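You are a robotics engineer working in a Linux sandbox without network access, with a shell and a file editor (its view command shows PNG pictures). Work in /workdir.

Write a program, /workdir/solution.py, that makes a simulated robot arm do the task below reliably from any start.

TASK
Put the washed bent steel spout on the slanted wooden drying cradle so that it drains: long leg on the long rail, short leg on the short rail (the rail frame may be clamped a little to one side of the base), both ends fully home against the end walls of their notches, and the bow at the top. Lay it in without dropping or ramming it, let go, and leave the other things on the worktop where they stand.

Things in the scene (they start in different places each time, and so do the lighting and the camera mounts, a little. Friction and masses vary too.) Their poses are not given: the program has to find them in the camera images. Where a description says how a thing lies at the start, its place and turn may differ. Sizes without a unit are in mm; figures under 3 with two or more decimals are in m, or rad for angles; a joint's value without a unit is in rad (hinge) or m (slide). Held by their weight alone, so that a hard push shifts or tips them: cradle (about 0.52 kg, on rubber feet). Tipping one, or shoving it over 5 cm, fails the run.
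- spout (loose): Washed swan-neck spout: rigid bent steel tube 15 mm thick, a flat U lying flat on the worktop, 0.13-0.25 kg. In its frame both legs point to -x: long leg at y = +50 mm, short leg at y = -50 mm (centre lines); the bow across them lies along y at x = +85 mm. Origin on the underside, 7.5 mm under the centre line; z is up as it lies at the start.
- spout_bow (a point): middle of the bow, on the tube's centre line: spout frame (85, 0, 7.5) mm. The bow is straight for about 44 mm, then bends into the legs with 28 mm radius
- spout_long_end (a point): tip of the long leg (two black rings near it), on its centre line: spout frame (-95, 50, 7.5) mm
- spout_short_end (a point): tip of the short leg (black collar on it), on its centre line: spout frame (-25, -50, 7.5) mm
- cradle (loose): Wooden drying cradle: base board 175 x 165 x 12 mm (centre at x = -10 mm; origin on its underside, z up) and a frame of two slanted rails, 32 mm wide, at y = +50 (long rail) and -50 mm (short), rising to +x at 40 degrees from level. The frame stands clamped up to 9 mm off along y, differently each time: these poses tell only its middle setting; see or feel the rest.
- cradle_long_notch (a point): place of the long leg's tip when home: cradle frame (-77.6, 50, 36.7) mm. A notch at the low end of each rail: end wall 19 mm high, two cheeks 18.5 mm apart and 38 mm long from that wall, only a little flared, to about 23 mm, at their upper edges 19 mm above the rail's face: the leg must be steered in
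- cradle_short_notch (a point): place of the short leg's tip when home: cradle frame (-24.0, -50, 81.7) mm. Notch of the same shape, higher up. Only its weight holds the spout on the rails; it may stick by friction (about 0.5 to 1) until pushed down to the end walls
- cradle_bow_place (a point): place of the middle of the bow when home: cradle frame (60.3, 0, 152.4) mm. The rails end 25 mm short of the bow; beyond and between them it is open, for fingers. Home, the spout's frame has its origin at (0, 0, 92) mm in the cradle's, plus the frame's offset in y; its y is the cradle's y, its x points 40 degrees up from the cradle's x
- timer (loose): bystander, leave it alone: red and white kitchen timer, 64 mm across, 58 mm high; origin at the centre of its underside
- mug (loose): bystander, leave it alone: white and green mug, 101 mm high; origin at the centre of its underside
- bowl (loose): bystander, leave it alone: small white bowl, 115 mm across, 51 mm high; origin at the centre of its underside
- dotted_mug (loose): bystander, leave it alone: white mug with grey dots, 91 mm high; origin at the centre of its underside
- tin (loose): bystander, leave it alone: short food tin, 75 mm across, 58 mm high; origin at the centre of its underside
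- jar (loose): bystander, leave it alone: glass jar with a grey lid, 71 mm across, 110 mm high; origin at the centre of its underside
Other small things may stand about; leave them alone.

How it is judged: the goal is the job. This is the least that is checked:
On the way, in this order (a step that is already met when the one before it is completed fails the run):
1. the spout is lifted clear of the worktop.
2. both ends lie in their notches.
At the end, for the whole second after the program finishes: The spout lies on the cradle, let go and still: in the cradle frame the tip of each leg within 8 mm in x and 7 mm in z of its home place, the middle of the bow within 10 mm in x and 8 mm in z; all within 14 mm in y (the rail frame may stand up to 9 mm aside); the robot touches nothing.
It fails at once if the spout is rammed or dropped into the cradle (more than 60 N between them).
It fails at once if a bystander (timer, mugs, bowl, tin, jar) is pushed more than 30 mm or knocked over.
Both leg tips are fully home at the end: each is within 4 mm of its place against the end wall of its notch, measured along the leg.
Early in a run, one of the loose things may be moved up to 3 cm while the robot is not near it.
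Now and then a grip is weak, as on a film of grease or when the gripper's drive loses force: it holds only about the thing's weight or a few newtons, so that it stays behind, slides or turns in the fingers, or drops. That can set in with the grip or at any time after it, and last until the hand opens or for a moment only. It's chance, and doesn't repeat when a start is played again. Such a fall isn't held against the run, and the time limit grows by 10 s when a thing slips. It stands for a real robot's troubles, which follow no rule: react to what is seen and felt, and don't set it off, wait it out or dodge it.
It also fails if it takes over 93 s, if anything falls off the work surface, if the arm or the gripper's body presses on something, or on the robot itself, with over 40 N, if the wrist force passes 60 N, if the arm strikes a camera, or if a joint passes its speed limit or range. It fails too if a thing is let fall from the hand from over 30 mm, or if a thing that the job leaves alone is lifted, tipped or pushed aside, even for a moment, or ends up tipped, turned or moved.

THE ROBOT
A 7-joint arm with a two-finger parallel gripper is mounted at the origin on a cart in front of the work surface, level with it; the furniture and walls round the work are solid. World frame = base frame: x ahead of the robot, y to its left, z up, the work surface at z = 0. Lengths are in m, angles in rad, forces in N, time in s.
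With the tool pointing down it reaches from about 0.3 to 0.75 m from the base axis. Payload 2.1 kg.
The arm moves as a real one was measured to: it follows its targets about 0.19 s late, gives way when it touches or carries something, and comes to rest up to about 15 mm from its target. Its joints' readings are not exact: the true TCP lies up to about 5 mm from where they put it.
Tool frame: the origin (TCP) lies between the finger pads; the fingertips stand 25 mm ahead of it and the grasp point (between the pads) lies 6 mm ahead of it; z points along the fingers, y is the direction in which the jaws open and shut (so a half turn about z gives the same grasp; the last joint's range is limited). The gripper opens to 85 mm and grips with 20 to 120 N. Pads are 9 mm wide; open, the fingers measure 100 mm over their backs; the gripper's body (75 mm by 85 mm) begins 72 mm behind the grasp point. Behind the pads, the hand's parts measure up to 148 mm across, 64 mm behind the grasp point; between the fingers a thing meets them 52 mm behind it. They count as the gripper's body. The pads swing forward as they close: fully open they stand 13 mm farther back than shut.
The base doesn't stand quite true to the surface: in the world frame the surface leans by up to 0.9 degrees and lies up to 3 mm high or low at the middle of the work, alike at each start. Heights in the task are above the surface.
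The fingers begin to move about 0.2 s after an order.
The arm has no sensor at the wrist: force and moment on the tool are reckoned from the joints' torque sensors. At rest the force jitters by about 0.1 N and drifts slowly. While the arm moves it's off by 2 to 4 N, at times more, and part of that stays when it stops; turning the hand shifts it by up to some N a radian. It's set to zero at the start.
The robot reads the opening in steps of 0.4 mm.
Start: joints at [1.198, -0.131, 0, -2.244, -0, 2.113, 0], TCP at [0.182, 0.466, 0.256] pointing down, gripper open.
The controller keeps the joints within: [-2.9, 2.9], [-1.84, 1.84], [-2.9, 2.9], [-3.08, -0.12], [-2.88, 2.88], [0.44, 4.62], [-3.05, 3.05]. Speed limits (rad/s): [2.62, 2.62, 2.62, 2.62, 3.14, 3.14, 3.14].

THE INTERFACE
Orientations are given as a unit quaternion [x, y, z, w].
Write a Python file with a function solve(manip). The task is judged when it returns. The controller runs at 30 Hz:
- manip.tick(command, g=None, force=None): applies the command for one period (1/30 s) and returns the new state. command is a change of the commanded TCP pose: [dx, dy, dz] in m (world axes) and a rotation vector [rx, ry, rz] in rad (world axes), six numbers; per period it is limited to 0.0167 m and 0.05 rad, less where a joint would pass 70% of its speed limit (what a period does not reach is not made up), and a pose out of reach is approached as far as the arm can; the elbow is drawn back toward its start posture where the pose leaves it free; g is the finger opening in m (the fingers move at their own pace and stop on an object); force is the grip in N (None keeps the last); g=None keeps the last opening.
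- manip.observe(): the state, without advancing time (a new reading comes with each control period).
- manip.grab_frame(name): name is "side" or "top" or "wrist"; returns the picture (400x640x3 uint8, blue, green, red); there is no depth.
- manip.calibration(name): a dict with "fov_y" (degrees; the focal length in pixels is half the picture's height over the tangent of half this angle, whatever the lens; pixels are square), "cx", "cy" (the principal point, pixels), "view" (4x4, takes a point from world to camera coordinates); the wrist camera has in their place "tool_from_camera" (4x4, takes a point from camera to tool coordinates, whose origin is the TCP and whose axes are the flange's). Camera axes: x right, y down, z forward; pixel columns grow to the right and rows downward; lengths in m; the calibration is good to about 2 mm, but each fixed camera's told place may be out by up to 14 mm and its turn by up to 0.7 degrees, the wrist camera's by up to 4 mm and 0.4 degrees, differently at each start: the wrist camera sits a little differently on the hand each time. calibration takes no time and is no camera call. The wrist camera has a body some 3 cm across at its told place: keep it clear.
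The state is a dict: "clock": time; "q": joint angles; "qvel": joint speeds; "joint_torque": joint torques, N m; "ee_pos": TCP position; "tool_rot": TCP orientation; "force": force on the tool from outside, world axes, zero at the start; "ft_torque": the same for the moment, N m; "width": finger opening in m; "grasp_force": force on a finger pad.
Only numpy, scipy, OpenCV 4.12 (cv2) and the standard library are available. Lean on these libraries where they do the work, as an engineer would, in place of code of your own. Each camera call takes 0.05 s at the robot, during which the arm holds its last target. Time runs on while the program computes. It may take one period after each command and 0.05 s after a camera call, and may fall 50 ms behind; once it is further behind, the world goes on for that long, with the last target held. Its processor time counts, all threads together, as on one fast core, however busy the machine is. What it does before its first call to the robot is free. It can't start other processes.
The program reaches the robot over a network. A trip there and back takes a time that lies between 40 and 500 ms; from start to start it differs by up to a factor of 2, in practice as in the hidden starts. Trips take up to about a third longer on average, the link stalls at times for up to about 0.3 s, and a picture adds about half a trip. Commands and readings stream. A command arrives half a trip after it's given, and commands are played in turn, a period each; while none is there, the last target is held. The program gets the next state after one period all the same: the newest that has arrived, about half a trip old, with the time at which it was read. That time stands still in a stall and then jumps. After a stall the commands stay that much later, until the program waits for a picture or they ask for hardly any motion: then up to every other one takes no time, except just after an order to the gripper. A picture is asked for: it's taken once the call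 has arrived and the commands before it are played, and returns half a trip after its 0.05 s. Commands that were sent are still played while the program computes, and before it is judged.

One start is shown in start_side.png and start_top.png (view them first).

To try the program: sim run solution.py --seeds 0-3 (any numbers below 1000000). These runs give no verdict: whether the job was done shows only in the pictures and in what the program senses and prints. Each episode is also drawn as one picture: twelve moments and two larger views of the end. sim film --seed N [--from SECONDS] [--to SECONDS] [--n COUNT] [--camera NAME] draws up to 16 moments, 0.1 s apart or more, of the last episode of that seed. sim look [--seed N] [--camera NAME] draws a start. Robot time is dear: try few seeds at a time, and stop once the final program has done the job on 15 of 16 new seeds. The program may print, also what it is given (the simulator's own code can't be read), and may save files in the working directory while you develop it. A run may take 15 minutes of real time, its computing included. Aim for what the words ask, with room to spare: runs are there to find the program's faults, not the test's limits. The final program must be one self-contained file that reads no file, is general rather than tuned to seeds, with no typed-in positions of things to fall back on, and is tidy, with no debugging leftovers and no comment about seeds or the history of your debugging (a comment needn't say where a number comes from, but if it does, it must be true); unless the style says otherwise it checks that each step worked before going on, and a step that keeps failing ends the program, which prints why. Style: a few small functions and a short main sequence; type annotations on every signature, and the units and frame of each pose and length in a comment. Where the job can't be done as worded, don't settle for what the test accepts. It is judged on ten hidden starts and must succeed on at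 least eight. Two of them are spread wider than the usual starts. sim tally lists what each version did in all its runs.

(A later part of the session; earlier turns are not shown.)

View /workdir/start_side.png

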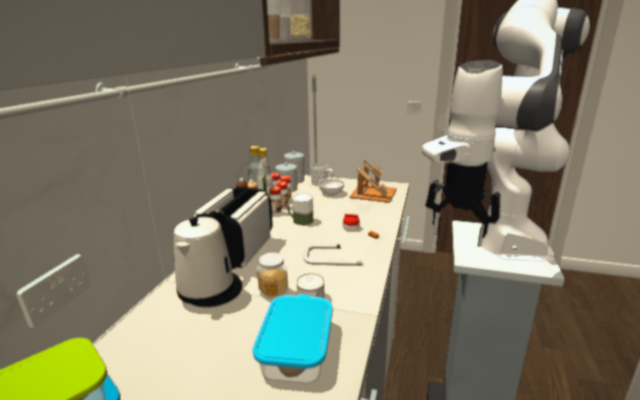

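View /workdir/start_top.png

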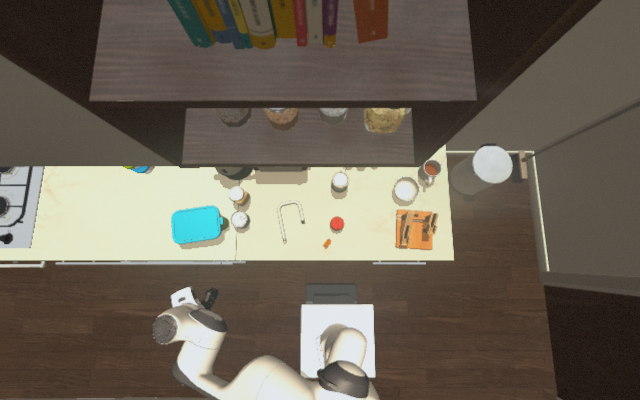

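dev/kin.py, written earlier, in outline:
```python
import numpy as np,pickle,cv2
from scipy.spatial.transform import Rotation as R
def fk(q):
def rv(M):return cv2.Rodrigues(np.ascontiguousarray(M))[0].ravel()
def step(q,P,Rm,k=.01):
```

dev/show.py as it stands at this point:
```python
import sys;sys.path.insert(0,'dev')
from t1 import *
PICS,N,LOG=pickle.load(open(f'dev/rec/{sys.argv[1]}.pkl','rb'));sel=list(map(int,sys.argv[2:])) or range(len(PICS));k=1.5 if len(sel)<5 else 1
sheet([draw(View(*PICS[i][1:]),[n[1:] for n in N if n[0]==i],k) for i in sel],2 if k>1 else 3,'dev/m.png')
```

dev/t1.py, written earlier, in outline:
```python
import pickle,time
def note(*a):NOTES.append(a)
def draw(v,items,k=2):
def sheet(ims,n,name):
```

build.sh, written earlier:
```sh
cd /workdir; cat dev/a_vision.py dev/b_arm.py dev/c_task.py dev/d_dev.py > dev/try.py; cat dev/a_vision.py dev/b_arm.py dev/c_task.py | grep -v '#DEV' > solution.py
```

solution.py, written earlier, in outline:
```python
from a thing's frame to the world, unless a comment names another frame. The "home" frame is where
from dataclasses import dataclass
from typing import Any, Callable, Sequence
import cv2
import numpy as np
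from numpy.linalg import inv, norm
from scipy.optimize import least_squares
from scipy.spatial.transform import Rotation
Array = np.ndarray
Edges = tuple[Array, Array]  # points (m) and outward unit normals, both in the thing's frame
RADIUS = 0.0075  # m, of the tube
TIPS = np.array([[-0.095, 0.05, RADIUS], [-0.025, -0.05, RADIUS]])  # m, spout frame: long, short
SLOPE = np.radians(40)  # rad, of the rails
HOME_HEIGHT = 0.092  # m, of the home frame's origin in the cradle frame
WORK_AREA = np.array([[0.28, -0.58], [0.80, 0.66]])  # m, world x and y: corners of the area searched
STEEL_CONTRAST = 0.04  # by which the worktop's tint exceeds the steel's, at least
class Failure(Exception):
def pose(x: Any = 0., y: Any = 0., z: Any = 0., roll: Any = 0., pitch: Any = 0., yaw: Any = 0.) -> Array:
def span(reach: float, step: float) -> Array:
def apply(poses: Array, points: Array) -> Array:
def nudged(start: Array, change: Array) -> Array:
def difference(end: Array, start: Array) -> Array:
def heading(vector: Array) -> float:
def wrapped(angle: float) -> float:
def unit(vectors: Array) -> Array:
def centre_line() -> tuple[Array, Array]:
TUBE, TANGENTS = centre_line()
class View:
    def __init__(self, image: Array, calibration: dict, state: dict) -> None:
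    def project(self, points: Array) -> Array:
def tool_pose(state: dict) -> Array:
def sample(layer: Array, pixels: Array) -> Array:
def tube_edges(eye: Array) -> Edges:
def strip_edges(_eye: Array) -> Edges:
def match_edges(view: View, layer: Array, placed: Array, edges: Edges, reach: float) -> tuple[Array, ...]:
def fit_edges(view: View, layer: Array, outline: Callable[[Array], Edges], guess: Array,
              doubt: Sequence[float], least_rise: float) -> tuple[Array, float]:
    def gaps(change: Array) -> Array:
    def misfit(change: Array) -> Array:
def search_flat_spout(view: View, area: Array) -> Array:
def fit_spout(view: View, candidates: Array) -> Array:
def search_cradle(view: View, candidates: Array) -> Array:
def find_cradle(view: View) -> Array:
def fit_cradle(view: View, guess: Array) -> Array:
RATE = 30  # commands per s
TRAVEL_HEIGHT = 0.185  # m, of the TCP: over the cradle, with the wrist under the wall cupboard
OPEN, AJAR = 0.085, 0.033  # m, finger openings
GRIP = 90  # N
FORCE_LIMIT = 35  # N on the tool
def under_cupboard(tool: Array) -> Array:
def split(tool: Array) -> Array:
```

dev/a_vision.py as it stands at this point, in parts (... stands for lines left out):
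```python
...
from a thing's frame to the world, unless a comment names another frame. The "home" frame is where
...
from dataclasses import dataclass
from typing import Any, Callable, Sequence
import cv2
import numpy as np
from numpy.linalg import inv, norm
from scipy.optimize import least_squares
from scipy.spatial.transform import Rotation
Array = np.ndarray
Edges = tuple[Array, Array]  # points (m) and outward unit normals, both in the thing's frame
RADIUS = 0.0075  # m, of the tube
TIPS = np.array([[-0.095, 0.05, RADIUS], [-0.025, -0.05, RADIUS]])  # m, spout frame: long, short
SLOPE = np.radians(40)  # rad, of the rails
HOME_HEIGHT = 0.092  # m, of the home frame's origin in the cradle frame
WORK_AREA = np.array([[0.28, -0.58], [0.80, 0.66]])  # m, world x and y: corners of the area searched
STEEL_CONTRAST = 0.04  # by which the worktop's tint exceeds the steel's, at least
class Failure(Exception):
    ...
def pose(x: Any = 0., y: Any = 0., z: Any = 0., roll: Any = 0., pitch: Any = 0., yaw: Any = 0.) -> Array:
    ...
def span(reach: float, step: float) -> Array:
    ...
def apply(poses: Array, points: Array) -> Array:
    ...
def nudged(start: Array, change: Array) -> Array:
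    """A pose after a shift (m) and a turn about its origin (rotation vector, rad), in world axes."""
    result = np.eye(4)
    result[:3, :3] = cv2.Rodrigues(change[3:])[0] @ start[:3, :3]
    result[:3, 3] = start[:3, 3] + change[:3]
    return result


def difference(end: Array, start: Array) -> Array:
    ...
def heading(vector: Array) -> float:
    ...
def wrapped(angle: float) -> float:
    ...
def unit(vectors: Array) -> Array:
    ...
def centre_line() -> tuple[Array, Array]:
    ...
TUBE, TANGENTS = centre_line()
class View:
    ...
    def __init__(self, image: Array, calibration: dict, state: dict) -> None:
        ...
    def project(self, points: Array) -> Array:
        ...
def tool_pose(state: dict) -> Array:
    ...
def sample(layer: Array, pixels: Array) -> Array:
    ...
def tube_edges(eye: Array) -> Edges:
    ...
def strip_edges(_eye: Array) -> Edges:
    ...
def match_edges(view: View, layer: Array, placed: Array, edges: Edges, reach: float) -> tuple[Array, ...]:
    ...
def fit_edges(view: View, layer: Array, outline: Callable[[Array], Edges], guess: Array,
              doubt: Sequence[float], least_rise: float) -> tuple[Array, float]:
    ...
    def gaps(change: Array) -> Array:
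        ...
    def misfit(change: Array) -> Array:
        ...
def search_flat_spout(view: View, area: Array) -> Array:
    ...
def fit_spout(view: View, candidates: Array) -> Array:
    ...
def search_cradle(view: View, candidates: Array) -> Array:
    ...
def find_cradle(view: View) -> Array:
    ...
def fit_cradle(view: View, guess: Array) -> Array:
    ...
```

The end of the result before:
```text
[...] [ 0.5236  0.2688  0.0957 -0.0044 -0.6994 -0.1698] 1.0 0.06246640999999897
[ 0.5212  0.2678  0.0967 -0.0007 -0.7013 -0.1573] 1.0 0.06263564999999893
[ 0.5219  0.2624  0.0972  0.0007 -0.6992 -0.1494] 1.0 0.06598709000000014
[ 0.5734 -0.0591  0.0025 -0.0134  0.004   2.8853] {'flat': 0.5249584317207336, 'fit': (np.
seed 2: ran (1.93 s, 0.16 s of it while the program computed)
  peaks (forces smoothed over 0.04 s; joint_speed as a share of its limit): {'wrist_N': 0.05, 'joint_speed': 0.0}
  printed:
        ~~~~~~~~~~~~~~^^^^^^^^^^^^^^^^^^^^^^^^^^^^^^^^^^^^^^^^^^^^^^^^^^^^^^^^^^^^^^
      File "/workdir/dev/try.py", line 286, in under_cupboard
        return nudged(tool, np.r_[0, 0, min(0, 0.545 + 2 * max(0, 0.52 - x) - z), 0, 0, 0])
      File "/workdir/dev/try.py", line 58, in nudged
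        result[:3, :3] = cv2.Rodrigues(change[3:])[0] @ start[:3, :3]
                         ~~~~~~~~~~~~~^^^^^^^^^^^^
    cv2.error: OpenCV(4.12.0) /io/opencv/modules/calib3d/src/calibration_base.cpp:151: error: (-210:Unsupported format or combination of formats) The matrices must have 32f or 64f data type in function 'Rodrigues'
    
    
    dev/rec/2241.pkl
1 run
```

```bash
cd /workdir; sed -i 's/cv2.Rodrigues(change\[3:\])\[0\]/Rotation.from_rotvec(change[3:]).as_matrix()/' dev/a_vision.py; sh dev/build.sh
cat > dev/mock.py <<'E'
import sys;sys.path[:0]=['dev','.']
import kin
from solution import *
from multiprocessing import Pool
LO=np.array([-2.9,-1.84,-2.9,-3.08,-2.88,.44,-3.05]);HI=np.array([2.9,1.84,2.9,-.12,2.88,4.62,3.05]);V=np.array([2.62]*4+[3.14]*3)
class M:
    def __init__(s):s.q=kin.Q0.copy();s.T=kin.fk(s.q)[0];s.t=0;s.v=0;s.m=np.full(7,9.);s.c=0
    def observe(s):return dict(clock=s.t,q=s.q,ee_pos=s.T[:3,3],tool_rot=Rotation.from_matrix(s.T[:3,:3]).as_quat(),force=np.zeros(3),width=.015)
    def tick(s,c,g,f):
        s.T=nudged(s.T,c);q=kin.step(s.q,s.T[:3,3],s.T[:3,:3],.02);s.v=max(s.v,(abs(q-s.q)*30/V).max());s.q=q;s.t+=1/30
        s.m=np.minimum(s.m,np.minimum(q-LO,HI-q));s.c=max(s.c,norm(c[:3])/.0167,norm(c[3:])/.05);return s.observe()
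def one(i):
    r=np.random.default_rng(i);sg=r.choice([-1,1]);sp=pose(r.uniform(.44,.66),.03+sg*r.uniform(.08,.37),yaw=r.uniform(-np.pi,np.pi));h=pose(r.uniform(.44,.66),.03-sg*r.uniform(.08,.36),.092,0,-SLOPE,r.uniform(-.55,.55))
    m=M();a=Arm(m);a.trips=[.3];g=choose_grasp(sp,{1:r.random()<.2,-1:0});held=inv(g);vs=[]
    for p,v in[(pose(*sp[:2,3],TRAVEL_HEIGHT,np.pi,yaw=heading(sp[:3,0])),.3),(pose(z=.09)@sp@g,.25),(sp@g,.1),(pose(z=.16)@sp@g,.15),(h@pose(.045,-.9*g[1,3],.065)@g,.2),(h@g,.06)]:
        m.v=0;a.move(p,v);a.rest();vs.append(m.v)
    np.set_printoptions(precision=2,suppress=True,linewidth=200)
    if max(vs)>.65 or m.m.min()<.03 or m.c>1:print(i,sp[:2,3],round(heading(sp[:3,0]),2),h[:2,3],round(heading(h[:3,0]),2),'lean',round(np.degrees(np.arcsin(-g[0,2]))),np.array(vs),m.m,round(m.c,2))
    return round(np.degrees(np.arcsin(-g[0,2])))
if __name__=='__main__':print(np.unique(Pool(4).map(one,range(400)),return_counts=True))
E
OMP_NUM_THREADS=1 python3 dev/mock.py; sim run dev/try.py --seeds 2
```

```text
76 [0.66 0.31] 1.39 [ 0.46 -0.14] 0.07 lean 16 [0.5  0.12 0.08 0.12 0.44 0.13] [1.7  0.9  2.39 0.26 2.46 1.25 2.04] 1.32
78 [0.64 0.26] 2.12 [ 0.52 -0.21] -0.13 lean 20 [0.52 0.18 0.11 0.14 0.25 0.07] [1.7  1.22 2.42 0.59 2.48 1.62 1.25] 1.03
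87 [0.61 0.16] -0.12 [ 0.53 -0.1 ] 0.04 lean 8 [0.4  0.42 0.09 0.13 0.34 0.44] [1.7  1.06 2.5  0.43 1.33 1.43 1.54] 1.02
95 [ 0.64 -0.12] -0.75 [0.53 0.24] -0.37 lean 20 [0.48 0.26 0.08 0.12 0.38 0.07] [1.7  0.92 2.44 0.58 2.31 1.13 1.81] 1.09
100 [0.57 0.19] -2.87 [ 0.65 -0.22] 0.32 lean 20 [0.49 0.39 0.15 0.21 0.52 0.07] [1.7  1.44 2.54 0.62 2.51 1.45 0.01] 0.85
102 [ 0.57 -0.29] -1.27 [0.59 0.24] 0.43 lean 20 [0.33 0.34 0.08 0.12 0.35 0.07] [1.7  0.86 2.41 0.42 2.59 1.15 2.32] 1.03
105 [ 0.66 -0.08] 0.04 [0.53 0.17] 0.42 lean 8 [0.55 0.33 0.08 0.13 0.33 0.4 ] [1.7  1.03 2.43 0.44 1.63 1.33 1.93] 1.31
117 [ 0.47 -0.23] -0.88 [0.55 0.19] 0.22 lean 20 [0.36 0.25 0.09 0.13 0.26 0.08] [1.7  1.2  2.39 0.34 2.56 1.33 2.57] 1.02
124 [0.61 0.39] 1.56 [ 0.58 -0.31] -0.35 lean 20 [0.45 0.13 0.08 0.12 0.31 0.06] [1.7  0.84 2.41 0.81 2.56 1.17 2.01] 1.0
238 [0.63 0.39] 0.58 [ 0.63 -0.23] 0.16 lean 8 [ 0.47  0.87  0.11 41.64  7.93  0.07] [ 1.7  -1.27  2.68 -3.28  1.91 -0.63  1.69] 0.92
244 [0.54 0.21] 0.97 [ 0.49 -0.06] -0.08 lean 8 [0.22 0.42 0.09 0.13 0.32 0.76] [1.68 1.18 1.45 0.28 2.58 1.31 2.39] 0.89
302 [0.6 0.4] 0.35 [ 0.48 -0.12] 0.23 lean 8 [0.42 0.74 0.08 0.23 0.53 0.4 ] [1.7  0.71 1.64 0.25 2.19 1.07 1.94] 0.89
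303 [ 0.53 -0.28] -1.42 [0.62 0.14] -0.07 lean 20 [0.32 0.27 0.09 0.12 0.3  0.07] [1.7  1.02 2.43 0.38 2.49 1.31 2.19] 1.03
305 [ 0.59 -0.18] 0.31 [0.46 0.28] 0.48 lean 8 [0.39 0.2  0.1  0.14 0.28 2.74] [1.46 1.23 0.88 0.38 1.93 1.32 2.07] 0.9
310 [ 0.65 -0.24] 1.15 [0.5  0.18] -0.07 lean 20 [0.62 0.16 0.1  0.13 0.43 0.09] [1.7  1.15 2.25 0.52 2.34 1.59 1.4 ] 1.2
315 [0.63 0.2 ] 1.5 [ 0.66 -0.25] -0.46 lean 20 [0.44 0.14 0.09 0.13 0.23 0.06] [1.7  1.13 2.48 0.8  2.61 1.45 1.78] 1.15
321 [ 0.64 -0.19] 1.42 [0.56 0.36] 0.2 lean 20 [0.57 0.15 0.09 0.12 0.34 0.06] [1.7  1.   2.26 0.54 2.61 1.58 1.2 ] 1.11
323 [0.62 0.39] 1.53 [ 0.47 -0.25] 0.12 lean 16 [0.47 0.12 0.08 0.12 0.38 0.15] [1.7  0.86 2.19 0.45 2.08 1.22 1.8 ] 1.07
126 [ 0.65 -0.07] 3.01 [0.47 0.14] 0.35 lean 20 [0.62 0.39 0.13 0.19 0.35 0.09] [ 1.7   1.35  2.3   0.37  2.5   1.54 -0.03] 0.9
143 [0.65 0.26] 0.97 [ 0.6 -0.3] -0.12 lean 8 [ 0.4   0.87  0.08 20.21  1.84  0.08] [ 1.7  -0.25  2.61 -1.42  2.08  0.24  1.91] 1.02
261 [ 0.57 -0.31] -2.0 [0.61 0.32] -0.18 lean 20 [0.28 0.16 0.09 0.12 0.24 0.08] [1.7  1.03 2.5  0.4  2.39 1.51 1.61] 1.0
266 [ 0.54 -0.31] -1.49 [0.51 0.21] -0.18 lean 20 [0.33 0.28 0.08 0.12 0.36 0.1 ] [1.7  0.94 2.38 0.38 2.27 1.26 1.88] 1.05
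273 [ 0.62 -0.24] 2.36 [0.65 0.34] 0.39 lean 20 [0.74 0.31 0.14 0.19 0.42 0.06] [1.7  1.29 2.1  0.49 2.6  1.57 0.16] 0.97
360 [0.63 0.37] 0.83 [ 0.54 -0.12] -0.12 lean 8 [0.47 0.47 0.08 0.14 0.47 0.91] [1.7  0.76 2.41 0.42 1.48 1.16 1.82] 1.15
367 [0.64 0.33] 0.32 [ 0.66 -0.23] 0.39 lean 8 [0.42 0.74 0.08 3.51 0.78 0.08] [ 1.7  -0.39  2.43 -1.35  2.73  0.65  2.19] 0.95
370 [ 0.62 -0.08] 0.7 [0.46 0.11] -0.21 lean 8 [0.49 0.18 0.1  0.14 0.4  0.27] [1.7  1.25 2.31 0.29 1.56 1.59 1.28] 1.08
373 [0.56 0.34] -2.65 [ 0.6  -0.23] 0.26 lean 20 [0.49 0.39 0.13 0.19 0.52 0.07] [1.7  1.35 2.5  0.69 2.41 1.53 0.03] 0.85
62 [ 0.6  -0.28] -1.33 [0.59 0.37] 0.01 lean 20 [0.44 0.16 0.09 0.12 0.25 0.06] [1.7  1.01 2.42 0.46 2.45 1.27 2.19] 1.01
63 [ 0.66 -0.11] 0.03 [0.48 0.16] -0.15 lean 8 [0.48 0.32 0.08 0.13 0.37 0.19] [1.7  1.02 2.41 0.4  1.59 1.39 1.32] 1.12
68 [ 0.63 -0.25] 0.79 [0.65 0.3 ] -0.41 lean 8 [0.58 0.2  0.1  0.13 0.49 0.09] [1.7  1.2  2.26 0.5  2.24 1.61 1.61] 1.08
155 [ 0.62 -0.15] 0.9 [0.49 0.31] -0.32 lean 8 [0.53 0.21 0.1  0.14 0.61 0.09] [1.7  1.27 2.31 0.54 1.94 1.65 1.25] 1.08
172 [ 0.64 -0.22] -1.22 [0.54 0.21] -0.09 lean 20 [0.5  0.17 0.08 0.12 0.36 0.07] [1.7  0.95 2.44 0.52 2.44 1.22 2.25] 1.06
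174 [ 0.62 -0.32] -0.55 [0.46 0.26] 0.52 lean 8 [0.48 0.53 0.08 0.13 0.4  2.09] [1.29 0.84 0.72 0.36 2.34 1.24 2.6 ] 0.91
222 [ 0.59 -0.26] 2.3 [0.64 0.13] 0.06 lean 20 [0.7  0.3  0.14 0.2  0.45 0.07] [1.7  1.36 2.05 0.46 2.59 1.55 0.16] 0.9
223 [ 0.53 -0.25] -1.18 [0.59 0.17] -0.11 lean 20 [0.32 0.28 0.09 0.12 0.31 0.08] [1.7  1.05 2.42 0.39 2.43 1.29 2.2 ] 1.02
337 [ 0.5  -0.28] 2.62 [0.58 0.29] 0.42 lean 20 [0.6  0.4  0.21 0.23 0.29 0.06] [ 1.7   1.22  1.86  0.36  2.49  1.4  -0.07] 0.86
338 [0.65 0.25] 0.66 [ 0.63 -0.1 ] 0.4 lean 8 [0.48 0.74 0.08 0.14 0.44 0.09] [1.7  0.76 2.61 0.67 2.   1.16 1.63] 1.28
339 [ 0.64 -0.32] 2.24 [0.48 0.27] -0.28 lean 20 [0.75 0.33 0.12 0.17 0.49 0.09] [1.7  1.21 2.09 0.47 2.28 1.55 0.2 ] 1.03
0 [0.5  0.12] -3.04 [ 0.62 -0.31] 0.12 lean 20 [0.46 0.31 0.2  0.46 0.27 0.07] [1.7  1.47 2.38 0.32 2.45 1.29 0.01] 0.85
1 [ 0.65 -0.09] 2.82 [0.51 0.23] 0.36 lean 20 [0.65 0.32 0.14 0.19 0.46 0.09] [ 1.7   1.36  2.28  0.61  2.63  1.53 -0.03] 1.04
8 [0.66 0.2 ] 1.81 [ 0.63 -0.16] -0.07 lean 20 [0.45 0.16 0.1  0.14 0.24 0.06] [1.7  1.17 2.52 0.8  2.57 1.6  1.46] 1.05
176 [ 0.47 -0.32] 2.32 [0.62 0.21] 0.35 lean 20 [0.68 0.29 0.17 0.25 0.42 0.06] [ 1.7   1.13  1.75  0.31  2.44  1.44 -0.04] 0.86
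191 [ 0.61 -0.08] -0.63 [0.57 0.3 ] -0.23 lean 20 [0.45 0.25 0.08 0.13 0.29 0.07] [1.7  1.01 2.45 0.58 2.41 1.19 1.98] 1.03
194 [0.63 0.19] -0.12 [ 0.54 -0.32] -0.22 lean 8 [0.4  0.48 0.08 0.13 0.36 0.12] [1.7  0.97 2.57 0.69 1.82 1.37 1.85] 1.03
195 [ 0.46 -0.28] -1.25 [0.57 0.16] -0.37 lean 20 [0.37 0.25 0.09 0.13 0.26 0.09] [1.7  1.18 2.42 0.3  2.32 1.37 1.86] 1.06
196 [ 0.53 -0.26] 2.68 [0.46 0.11] -0.46 lean 20 [0.61 0.39 0.19 0.22 0.25 0.11] [ 1.7   1.27  1.93  0.38  2.26  1.44 -0.07] 0.86
198 [ 0.62 -0.08] 0.44 [0.61 0.36] -0.05 lean 8 [0.48 0.5  0.08 0.13 0.39 0.06] [1.7  1.04 2.39 0.59 2.16 1.43 1.85] 1.07
281 [0.64 0.18] -0.14 [ 0.52 -0.24] 0.39 lean 8 [0.43 0.3  0.08 0.13 0.44 0.1 ] [1.7  1.04 2.56 0.75 1.92 1.41 1.3 ] 1.11
288 [ 0.52 -0.32] 2.36 [0.48 0.14] -0.13 lean 20 [0.7  0.31 0.15 0.22 0.43 0.17] [ 1.7   1.22  1.85  0.36  2.3   1.45 -0.05] 0.87
294 [ 0.56 -0.24] -1.1 [0.52 0.28] 0.29 lean 20 [0.31 0.3  0.08 0.12 0.34 0.09] [1.7  0.97 2.41 0.43 2.47 1.22 2.41] 1.01
298 [ 0.58 -0.18] 2.71 [0.56 0.28] -0.49 lean 20 [0.59 0.31 0.15 0.21 0.52 0.09] [ 1.7   1.4   2.08  0.48  2.38  1.44 -0.15] 0.77
381 [0.65 0.37] 0.6 [ 0.63 -0.14] -0.07 lean 8 [   0.47   10.87  638.23 1251.07   12.1     0.08] [-129.34  -37.63 -128.03  -34.81  -82.98  -35.68  -60.22] 1.15
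383 [ 0.62 -0.29] 1.71 [0.52 0.14] -0.34 lean 20 [0.64 0.26 0.12 0.17 0.47 0.1 ] [1.7  1.3  2.13 0.47 2.3  1.62 0.74] 1.03
384 [ 0.65 -0.24] 2.13 [0.56 0.19] -0.53 lean 20 [0.68 0.3  0.13 0.18 0.49 0.09] [1.7  1.28 2.18 0.52 2.39 1.6  0.42] 1.08
(array([ 8, 12, 16, 20]), array([ 43,   7,  10, 340]))
seed 2: ran (33.83 s, 0.63 s of it while the program computed)
  peaks (forces smoothed over 0.04 s; joint_speed as a share of its limit): {'wrist_N': 10.19, 'joint_speed': 0.36}
  printed:
      see 1 spout 0.82 1.00 1.00 1.00
    crowd {1: 0.6785714285714286, -1: 0.0} {'flat': 0.6759795546531677, 'fit': (np.float32(0.82222223), [1.0, 1.0, 1.0])}
    spout [ 508.1 -152.6    1.6    0.5    1.6   25.3] grasp [ 42.5 -50.   25.4 180.   20.    0. ] home [624.  249.   92.    0.  -40.  -22.9]
    miss 7.3 [  1.9  -3.   -1.3 -13.2  -7.5  -6.3]
    miss 8.55 [ 1.3 -0.3 -1.1 -0.1 -5.5  1.2]
    press 11.15 8.288 [ -0.1  -0.1 -18.5   5.    1.1   2. ]
    width 0.009 90.672 [ 0.9  2.4 -1.  -0.5  0.1  0.2]
      see 2 spout 0.73 1.00 1.00 1.00
    held [ 1.4  1.1 -4.6 -0.6 -1.3  0.2]
      see 3 spout 0.72 0.68 0.69 0.67
      see 3 cradle 1.00
    held [ 2.4  1.1 -5.7  0.8 -4.5 -1.1] home [630.8 269.8  97.5   0.3 -40.  -22.2]
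    miss 20.242 [-1.3  1.   2.2  5.7 15.7  2. ]
    miss 21.525 [ 3.5  1.9  1.5  3.6 -8.9  1.7]
    miss 22.667 [  3.8   3.   -0.5   8.8 -19.2   3.6]
      see 4 spout 0.71 0.87 0.89 0.85
    dheld [-2.  -0.4  0.5  0.5  3.   1.8] tips [21.8 -2.8 31.4 24.8 -0.4 26.7]
      see 5 spout 0.72 0.55 0.75 0.79
    dheld [-1.9 -0.5  1.6  1.   2.3  1.8] tips [ 7.  -1.8  7.6 10.3  0.8  2.3]
    press 28.658 6.738 [-15.4   4.  -14.9  -4.2   6.4 -14.2]
      see 6 spout 0.72 0.52 0.80 0.80
    dheld [-1.3 -0.2  2.4  1.2  2.1  1.3] tips [-0.9 -1.   5.8  1.8  1.1  0.2]
      see 7 spout 0.75 0.83 0.83 0.81
    final [-0.4  1.1  2.4  0.   1.5 -3.1]
    dev/rec/2241.pkl
seed 2 drawn, picture: /workdir/pics/film_4_2.png
1 run
```

```bash
cd /workdir; python3 dev/show.py 2241 2 3 6 7
```

View /workdir/dev/m.png

View /workdir/pics/film_4_2.png

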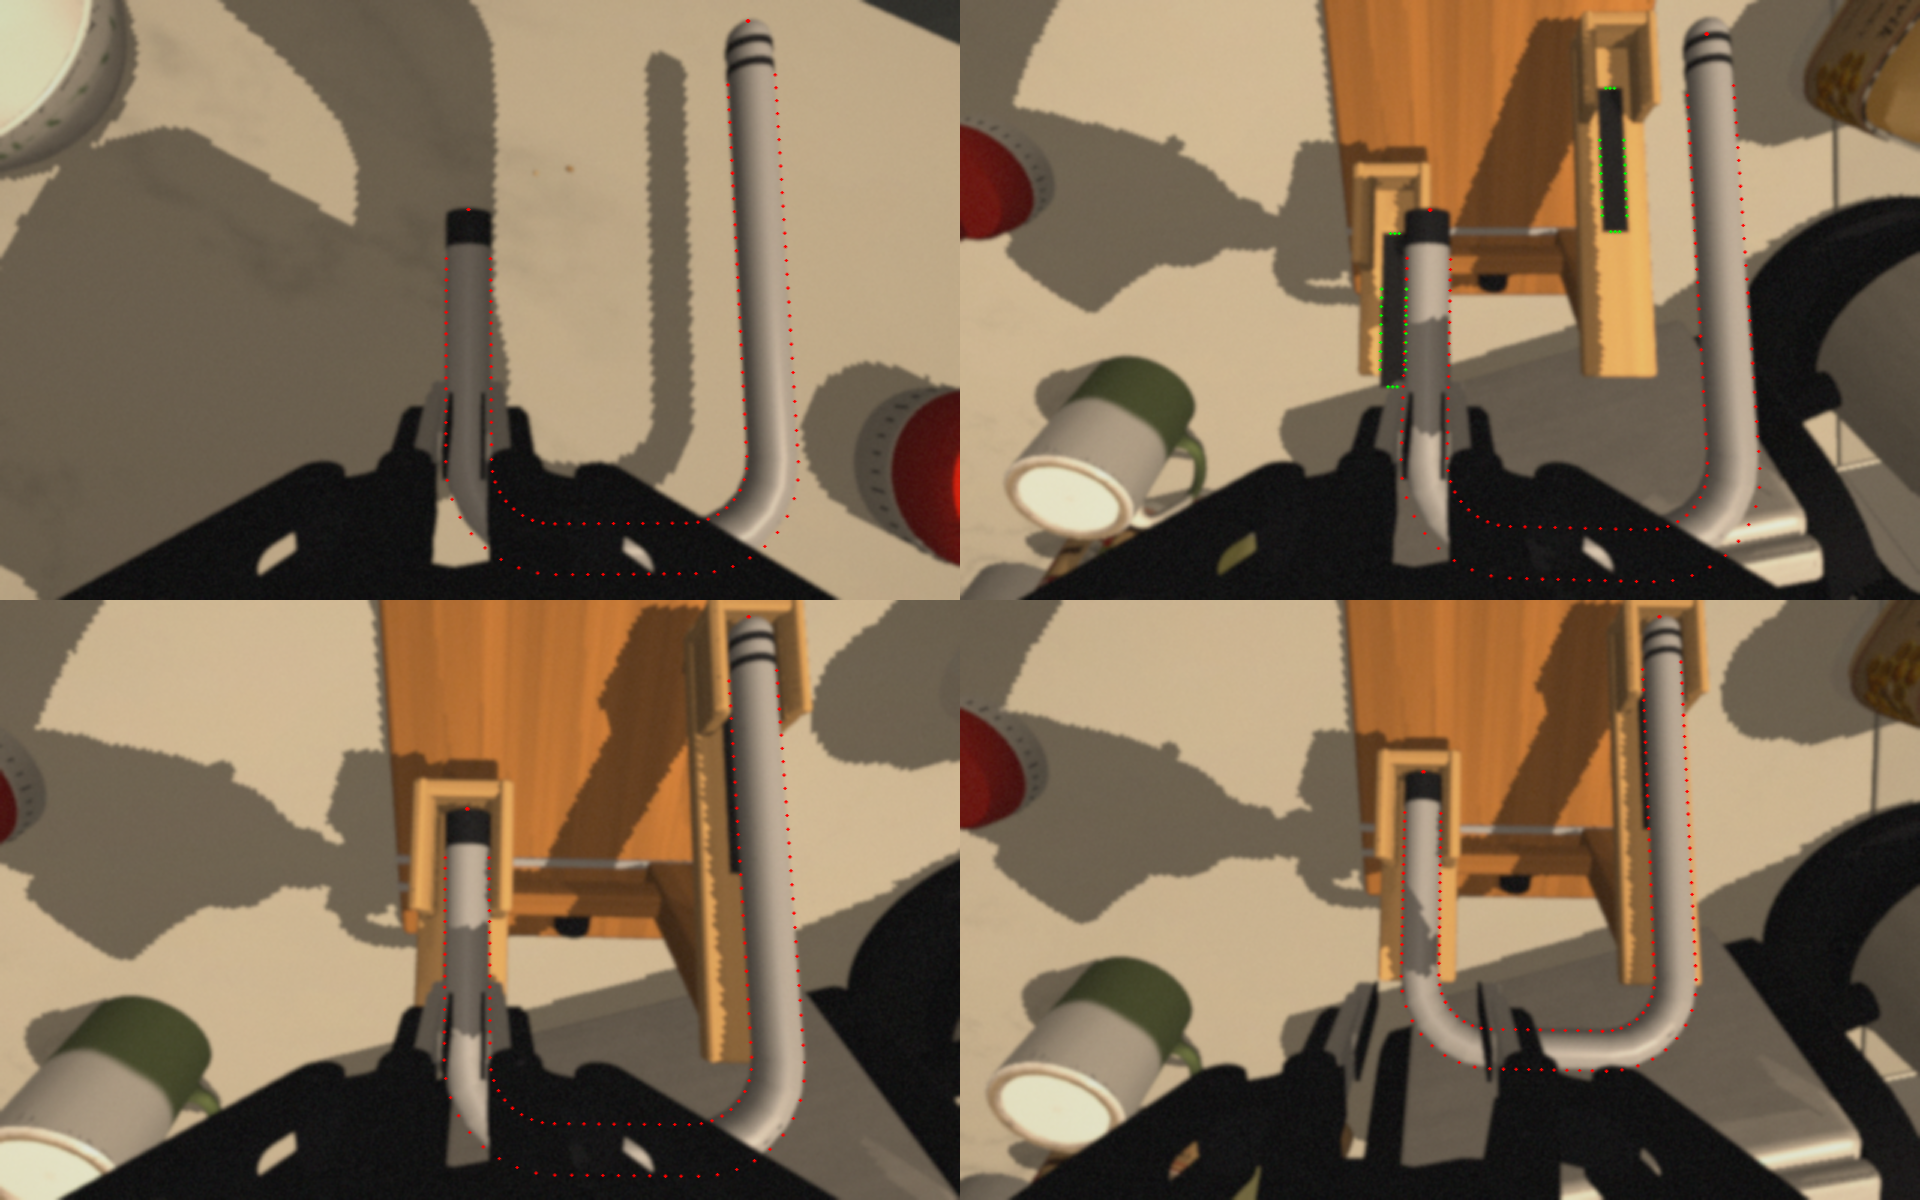

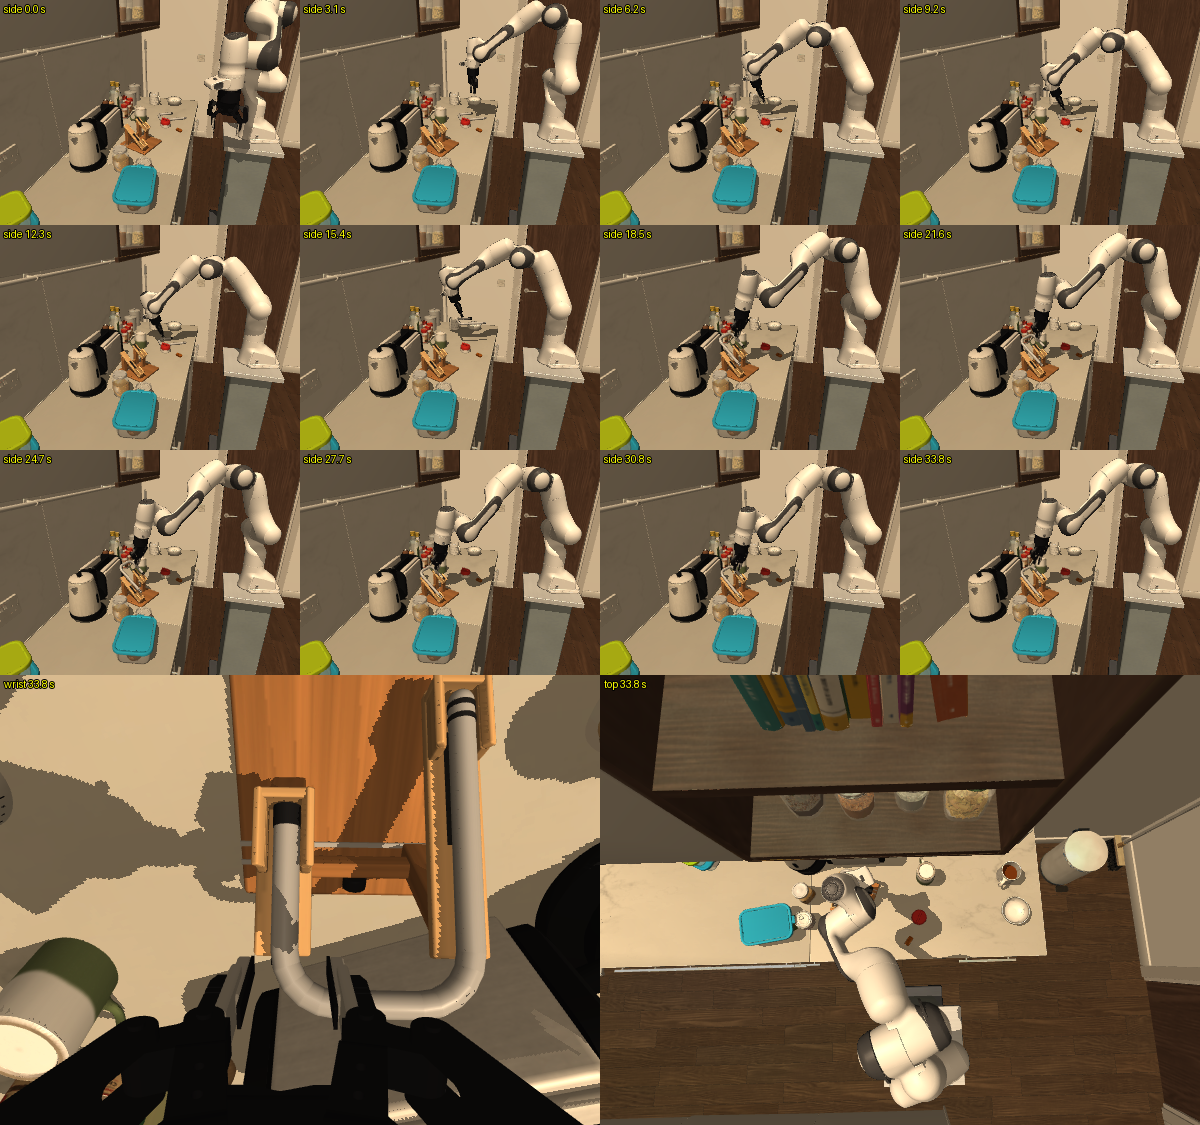

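```bash
cd /workdir; cat > dev/t6.py <<'E'
import sys;sys.path.insert(0,'dev')
from t1 import *
PICS,N,LOG=pickle.load(open('dev/rec/2241.pkl','rb'));np.set_printoptions(precision=0)
for i,kind,P in N:
    if kind!='spout' or i not in(1,2,7):continue
    v=View(*PICS[i][1:]);eye=(inv(P)@v.camera)[:3,3]
    for t in TIPS:
        xs=np.arange(0,.02,.0001);p=t+np.c_[xs,xs*0,xs*0]+RADIUS*unit((eye-t)*[0,1,1])
        g=sample(np.log(v.image[...,1]+6),v.project(apply(P,p))[None])[0];d=g<(g.min()+g[-1])/2
        print(i,(xs[1:][d[1:]!=d[:-1]]*1e4))
for g,t,s in LOG[::3]:
    if 8.5<s['clock']<13.5 or 23.5<s['clock']<31: print(round(s['clock'],2),g[:3,3]*1000,s['ee_pos']*1000,s['force']*10,round(s['width'],4),round(s['grasp_force']))
E
python3 dev/t6.py
```

```text
1 [ 87. 110. 167. 189.]
1 [122.]
2 [ 87. 109. 166. 187.]
2 [111.]
7 [ 94. 112. 173. 192.]
7 [113.]
8.55 [ 569. -179.   47.] [ 567. -179.   48.] [  1. -16.   2.] 0.0329 0
8.67 [ 569. -179.   44.] [ 567. -179.   48.] [  1. -17.   3.] 0.0329 0
8.75 [ 569. -179.   38.] [ 567. -179.   48.] [  1. -18.  -0.] 0.0329 0
8.85 [ 569. -179.   34.] [ 567. -179.   48.] [  3. -18.   2.] 0.0329 0
8.97 [ 569. -179.   32.] [ 567. -179.   48.] [  5. -17.  -1.] 0.0329 0
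9.07 [ 569. -179.   31.] [ 567. -179.   48.] [  3. -17.   0.] 0.0329 0
9.18 [ 569. -179.   29.] [ 568. -179.   48.] [ -3. -23.   1.] 0.0329 0
9.28 [ 569. -179.   28.] [ 569. -179.   47.] [ -1. -15.   2.] 0.0329 0
9.36 [ 569. -179.   26.] [ 570. -179.   44.] [-4. -4. 16.] 0.0329 0
9.41 [ 569. -179.   25.] [ 570. -180.   42.] [ -8. -15.   5.] 0.0329 0
9.51 [ 569. -179.   23.] [ 569. -180.   37.] [ -9. -20.  -1.] 0.0329 0
9.62 [ 569. -179.   22.] [ 569. -180.   33.] [-8. -7.  8.] 0.0329 0
9.74 [ 569. -179.   20.] [ 569. -180.   31.] [ -1. -10.   1.] 0.0329 0
9.84 [ 569. -179.   19.] [ 569. -179.   30.] [-9. -9.  3.] 0.0329 0
9.97 [ 569. -179.   17.] [ 569. -179.   29.] [ -7. -18.  -2.] 0.0329 0
10.07 [ 569. -179.   16.] [ 569. -179.   28.] [ -4. -11.  -6.] 0.0329 0
10.16 [ 569. -179.   14.] [ 569. -179.   27.] [ -4. -12.  -3.] 0.0329 0
10.28 [ 569. -179.   13.] [ 569. -180.   25.] [-5. -5. 45.] 0.0329 3
10.38 [ 569. -179.   11.] [ 569. -180.   25.] [-23.  -6.  31.] 0.0329 2
10.47 [ 569. -179.   10.] [ 569. -179.   25.] [-23.  -8.  31.] 0.0329 2
10.57 [ 569. -179.    8.] [ 569. -179.   25.] [-23.  -9.  39.] 0.0329 2
10.68 [ 569. -179.    7.] [ 569. -179.   25.] [-20.  -4.  49.] 0.0329 3
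10.78 [ 569. -179.    6.] [ 569. -179.   25.] [-19.  -5.  57.] 0.0329 3
10.88 [ 569. -179.    6.] [ 569. -179.   25.] [-22.  -7.  62.] 0.0329 3
10.97 [ 569. -179.    6.] [ 569. -179.   24.] [-19.  -9.  71.] 0.0329 4
11.03 [ 569. -179.    6.] [ 569. -179.   24.] [-19. -12.  75.] 0.0329 4
11.12 [ 569. -179.    6.] [ 569. -179.   24.] [-20.  -8.  84.] 0.0329 4
11.27 [ 569. -179.   24.] [ 569. -179.   24.] [-20.  -6.  96.] 0.0329 5
11.34 [ 569. -179.   24.] [ 569. -179.   24.] [-21.  -7.  97.] 0.0329 5
11.47 [ 569. -179.   24.] [ 569. -179.   24.] [-24.  -7. 101.] 0.0329 5
11.57 [ 569. -179.   24.] [ 569. -179.   24.] [-24.  -7. 102.] 0.0329 5
11.68 [ 569. -179.   24.] [ 569. -179.   24.] [-39. -11.  75.] 0.0329 4
11.77 [ 569. -179.   24.] [ 570. -181.   25.] [  5. -18.  15.] 0.0245 0
11.86 [ 569. -179.   24.] [ 570. -181.   26.] [-13. -14.  30.] 0.0113 46
11.91 [ 569. -179.   24.] [ 571. -181.   26.] [ -4. -20.  11.] 0.0088 91
12.07 [ 569. -179.   24.] [ 571. -181.   26.] [ -7. -23.  26.] 0.0088 91
12.15 [ 569. -179.   24.] [ 571. -181.   26.] [ -7. -22.  28.] 0.0088 91
12.28 [ 569. -179.   29.] [ 571. -181.   26.] [ -8. -23.  29.] 0.0088 91
12.32 [ 569. -179.   38.] [ 571. -181.   26.] [ -7. -24.  30.] 0.0088 91
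12.41 [ 569. -179.   50.] [ 571. -181.   26.] [ -7. -23.  32.] 0.0088 91
12.57 [ 569. -179.   60.] [ 571. -181.   26.] [ -7. -23.  33.] 0.0088 91
12.68 [ 569. -179.   64.] [ 571. -181.   26.] [-11. -24.  27.] 0.0088 91
12.78 [ 569. -179.   64.] [ 571. -181.   26.] [ -7. -13.  -9.] 0.0088 90
12.8 [ 569. -179.   64.] [ 571. -181.   26.] [-11. -18. -19.] 0.0088 90
12.9 [ 569. -179.   64.] [ 572. -180.   29.] [ -6. -14. -36.] 0.0088 90
13.07 [ 569. -179.   64.] [ 574. -179.   44.] [ -6. -20. -23.] 0.0088 90
13.18 [ 569. -179.   64.] [ 575. -179.   53.] [-10. -10. -15.] 0.0088 90
13.27 [ 569. -179.   64.] [ 576. -179.   58.] [-10.  -9. -14.] 0.0088 90
13.37 [ 569. -179.   64.] [ 576. -179.   59.] [ -1. -14. -22.] 0.0088 90
23.52 [627. 217. 181.] [629. 217. 182.] [-33. -17. -15.] 0.0088 90
24.19 [628. 217. 180.] [629. 217. 182.] [-30. -15. -11.] 0.0088 90
24.27 [628. 217. 178.] [629. 217. 182.] [-30. -15. -11.] 0.0088 90
24.4 [628. 217. 175.] [629. 217. 182.] [-30. -17. -11.] 0.0088 90
24.48 [629. 217. 172.] [629. 217. 182.] [-31. -16. -11.] 0.0088 90
24.58 [629. 216. 167.] [629. 217. 182.] [-29. -17.  -9.] 0.0088 90
24.66 [629. 216. 163.] [629. 217. 182.] [-27. -21.  -8.] 0.0088 90
24.72 [630. 216. 159.] [629. 217. 182.] [-30. -21. -14.] 0.0088 90
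24.86 [630. 216. 155.] [630. 217. 179.] [-17. -19.  -4.] 0.0088 90
24.93 [631. 216. 152.] [630. 217. 177.] [-24. -15. -15.] 0.0088 90
25.06 [631. 216. 149.] [631. 217. 172.] [-24.  -7. -26.] 0.0088 90
25.18 [631. 216. 148.] [632. 217. 167.] [-21. -10. -29.] 0.0088 90
25.31 [631. 216. 148.] [633. 217. 161.] [-19. -10. -31.] 0.0088 90
25.38 [631. 216. 148.] [633. 217. 158.] [-34. -21. -15.] 0.0088 90
25.48 [631. 216. 148.] [634. 217. 155.] [-43. -16.   4.] 0.0088 90
25.54 [631. 216. 148.] [634. 217. 154.] [-40. -24.  14.] 0.0088 90
25.64 [631. 216. 148.] [634. 217. 154.] [-41. -22.  12.] 0.0088 90
25.8 [631. 216. 148.] [634. 217. 154.] [-39. -22.  11.] 0.0088 90
25.88 [631. 216. 148.] [634. 217. 154.] [-38. -23.  11.] 0.0088 90
26.45 [630. 216. 147.] [634. 217. 154.] [-38. -26.   8.] 0.0088 90
26.64 [629. 216. 146.] [634. 217. 154.] [-38. -27.   8.] 0.0088 90
26.69 [628. 217. 145.] [634. 217. 154.] [-39. -27.   9.] 0.0088 90
26.82 [627. 217. 144.] [634. 217. 154.] [-40. -28.   9.] 0.0088 90
26.94 [626. 218. 143.] [634. 217. 154.] [-39. -30.  12.] 0.0088 90
27.04 [625. 218. 142.] [634. 217. 154.] [-38. -35.  12.] 0.0088 90
27.12 [624. 218. 141.] [634. 217. 153.] [-41. -31.   8.] 0.0088 91
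27.19 [623. 219. 140.] [634. 217. 153.] [-36. -31.   9.] 0.0088 91
27.33 [622. 219. 140.] [633. 218. 152.] [-44. -31.  13.] 0.0088 91
27.39 [621. 220. 139.] [632. 218. 151.] [-40. -29.  14.] 0.0088 91
27.5 [620. 220. 138.] [631. 218. 150.] [-36. -33.  21.] 0.0088 91
27.62 [619. 221. 137.] [630. 219. 149.] [-43. -34.  16.] 0.0088 91
27.74 [618. 221. 136.] [630. 219. 148.] [-34. -29.  31.] 0.0088 91
27.83 [617. 221. 135.] [630. 219. 148.] [-36. -39.  34.] 0.0088 91
27.89 [616. 222. 134.] [630. 219. 148.] [-38. -42.  45.] 0.0088 91
28.02 [615. 222. 133.] [630. 219. 148.] [-40. -42.  56.] 0.0088 91
28.13 [613. 223. 132.] [630. 219. 148.] [-38. -45.  64.] 0.0088 91
28.22 [613. 223. 132.] [630. 219. 148.] [-39. -49.  68.] 0.0088 91
28.34 [613. 223. 132.] [630. 219. 147.] [-35. -53.  69.] 0.0088 91
28.42 [613. 223. 132.] [630. 219. 147.] [-36. -56.  73.] 0.0088 91
28.52 [613. 223. 132.] [629. 219. 147.] [-26. -63.  73.] 0.0088 91
28.63 [613. 223. 132.] [629. 219. 147.] [-22. -62.  76.] 0.0088 91
29.32 [629. 219. 147.] [629. 219. 147.] [-20. -66.  78.] 0.0088 91
29.43 [629. 219. 147.] [629. 219. 147.] [-21. -65.  78.] 0.0088 91
29.54 [629. 219. 147.] [629. 219. 147.] [-21. -65.  79.] 0.0088 91
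29.6 [629. 219. 147.] [629. 219. 147.] [-22. -66.  79.] 0.0088 91
29.7 [629. 219. 147.] [629. 219. 147.] [-26. -41.  50.] 0.0088 91
29.81 [629. 219. 147.] [629. 218. 147.] [-16. -23.   5.] 0.0157 0
29.88 [629. 219. 147.] [629. 218. 147.] [-18. -18.   4.] 0.0271 0
30.03 [629. 219. 147.] [629. 218. 147.] [-21. -21.   6.] 0.0329 0
30.11 [629. 219. 147.] [629. 218. 147.] [-19. -19.   4.] 0.0329 0
30.23 [629. 219. 147.] [629. 218. 147.] [-20. -16.   4.] 0.0329 0
30.35 [628. 219. 150.] [629. 218. 147.] [-19. -15.   8.] 0.0329 0
30.43 [626. 220. 159.] [629. 218. 147.] [-19. -16.   7.] 0.0329 0
30.53 [624. 221. 170.] [629. 218. 147.] [-21. -17.   3.] 0.0329 0
30.62 [621. 222. 181.] [629. 218. 147.] [-22. -17.   4.] 0.0329 0
30.63 [619. 222. 189.] [629. 218. 147.] [-23. -18.   3.] 0.0329 0
30.63 [619. 223. 190.] [629. 218. 147.] [-23. -18.   3.] 0.0329 0
30.9 [619. 223. 190.] [630. 219. 149.] [-22. -16.  -1.] 0.0329 0
```

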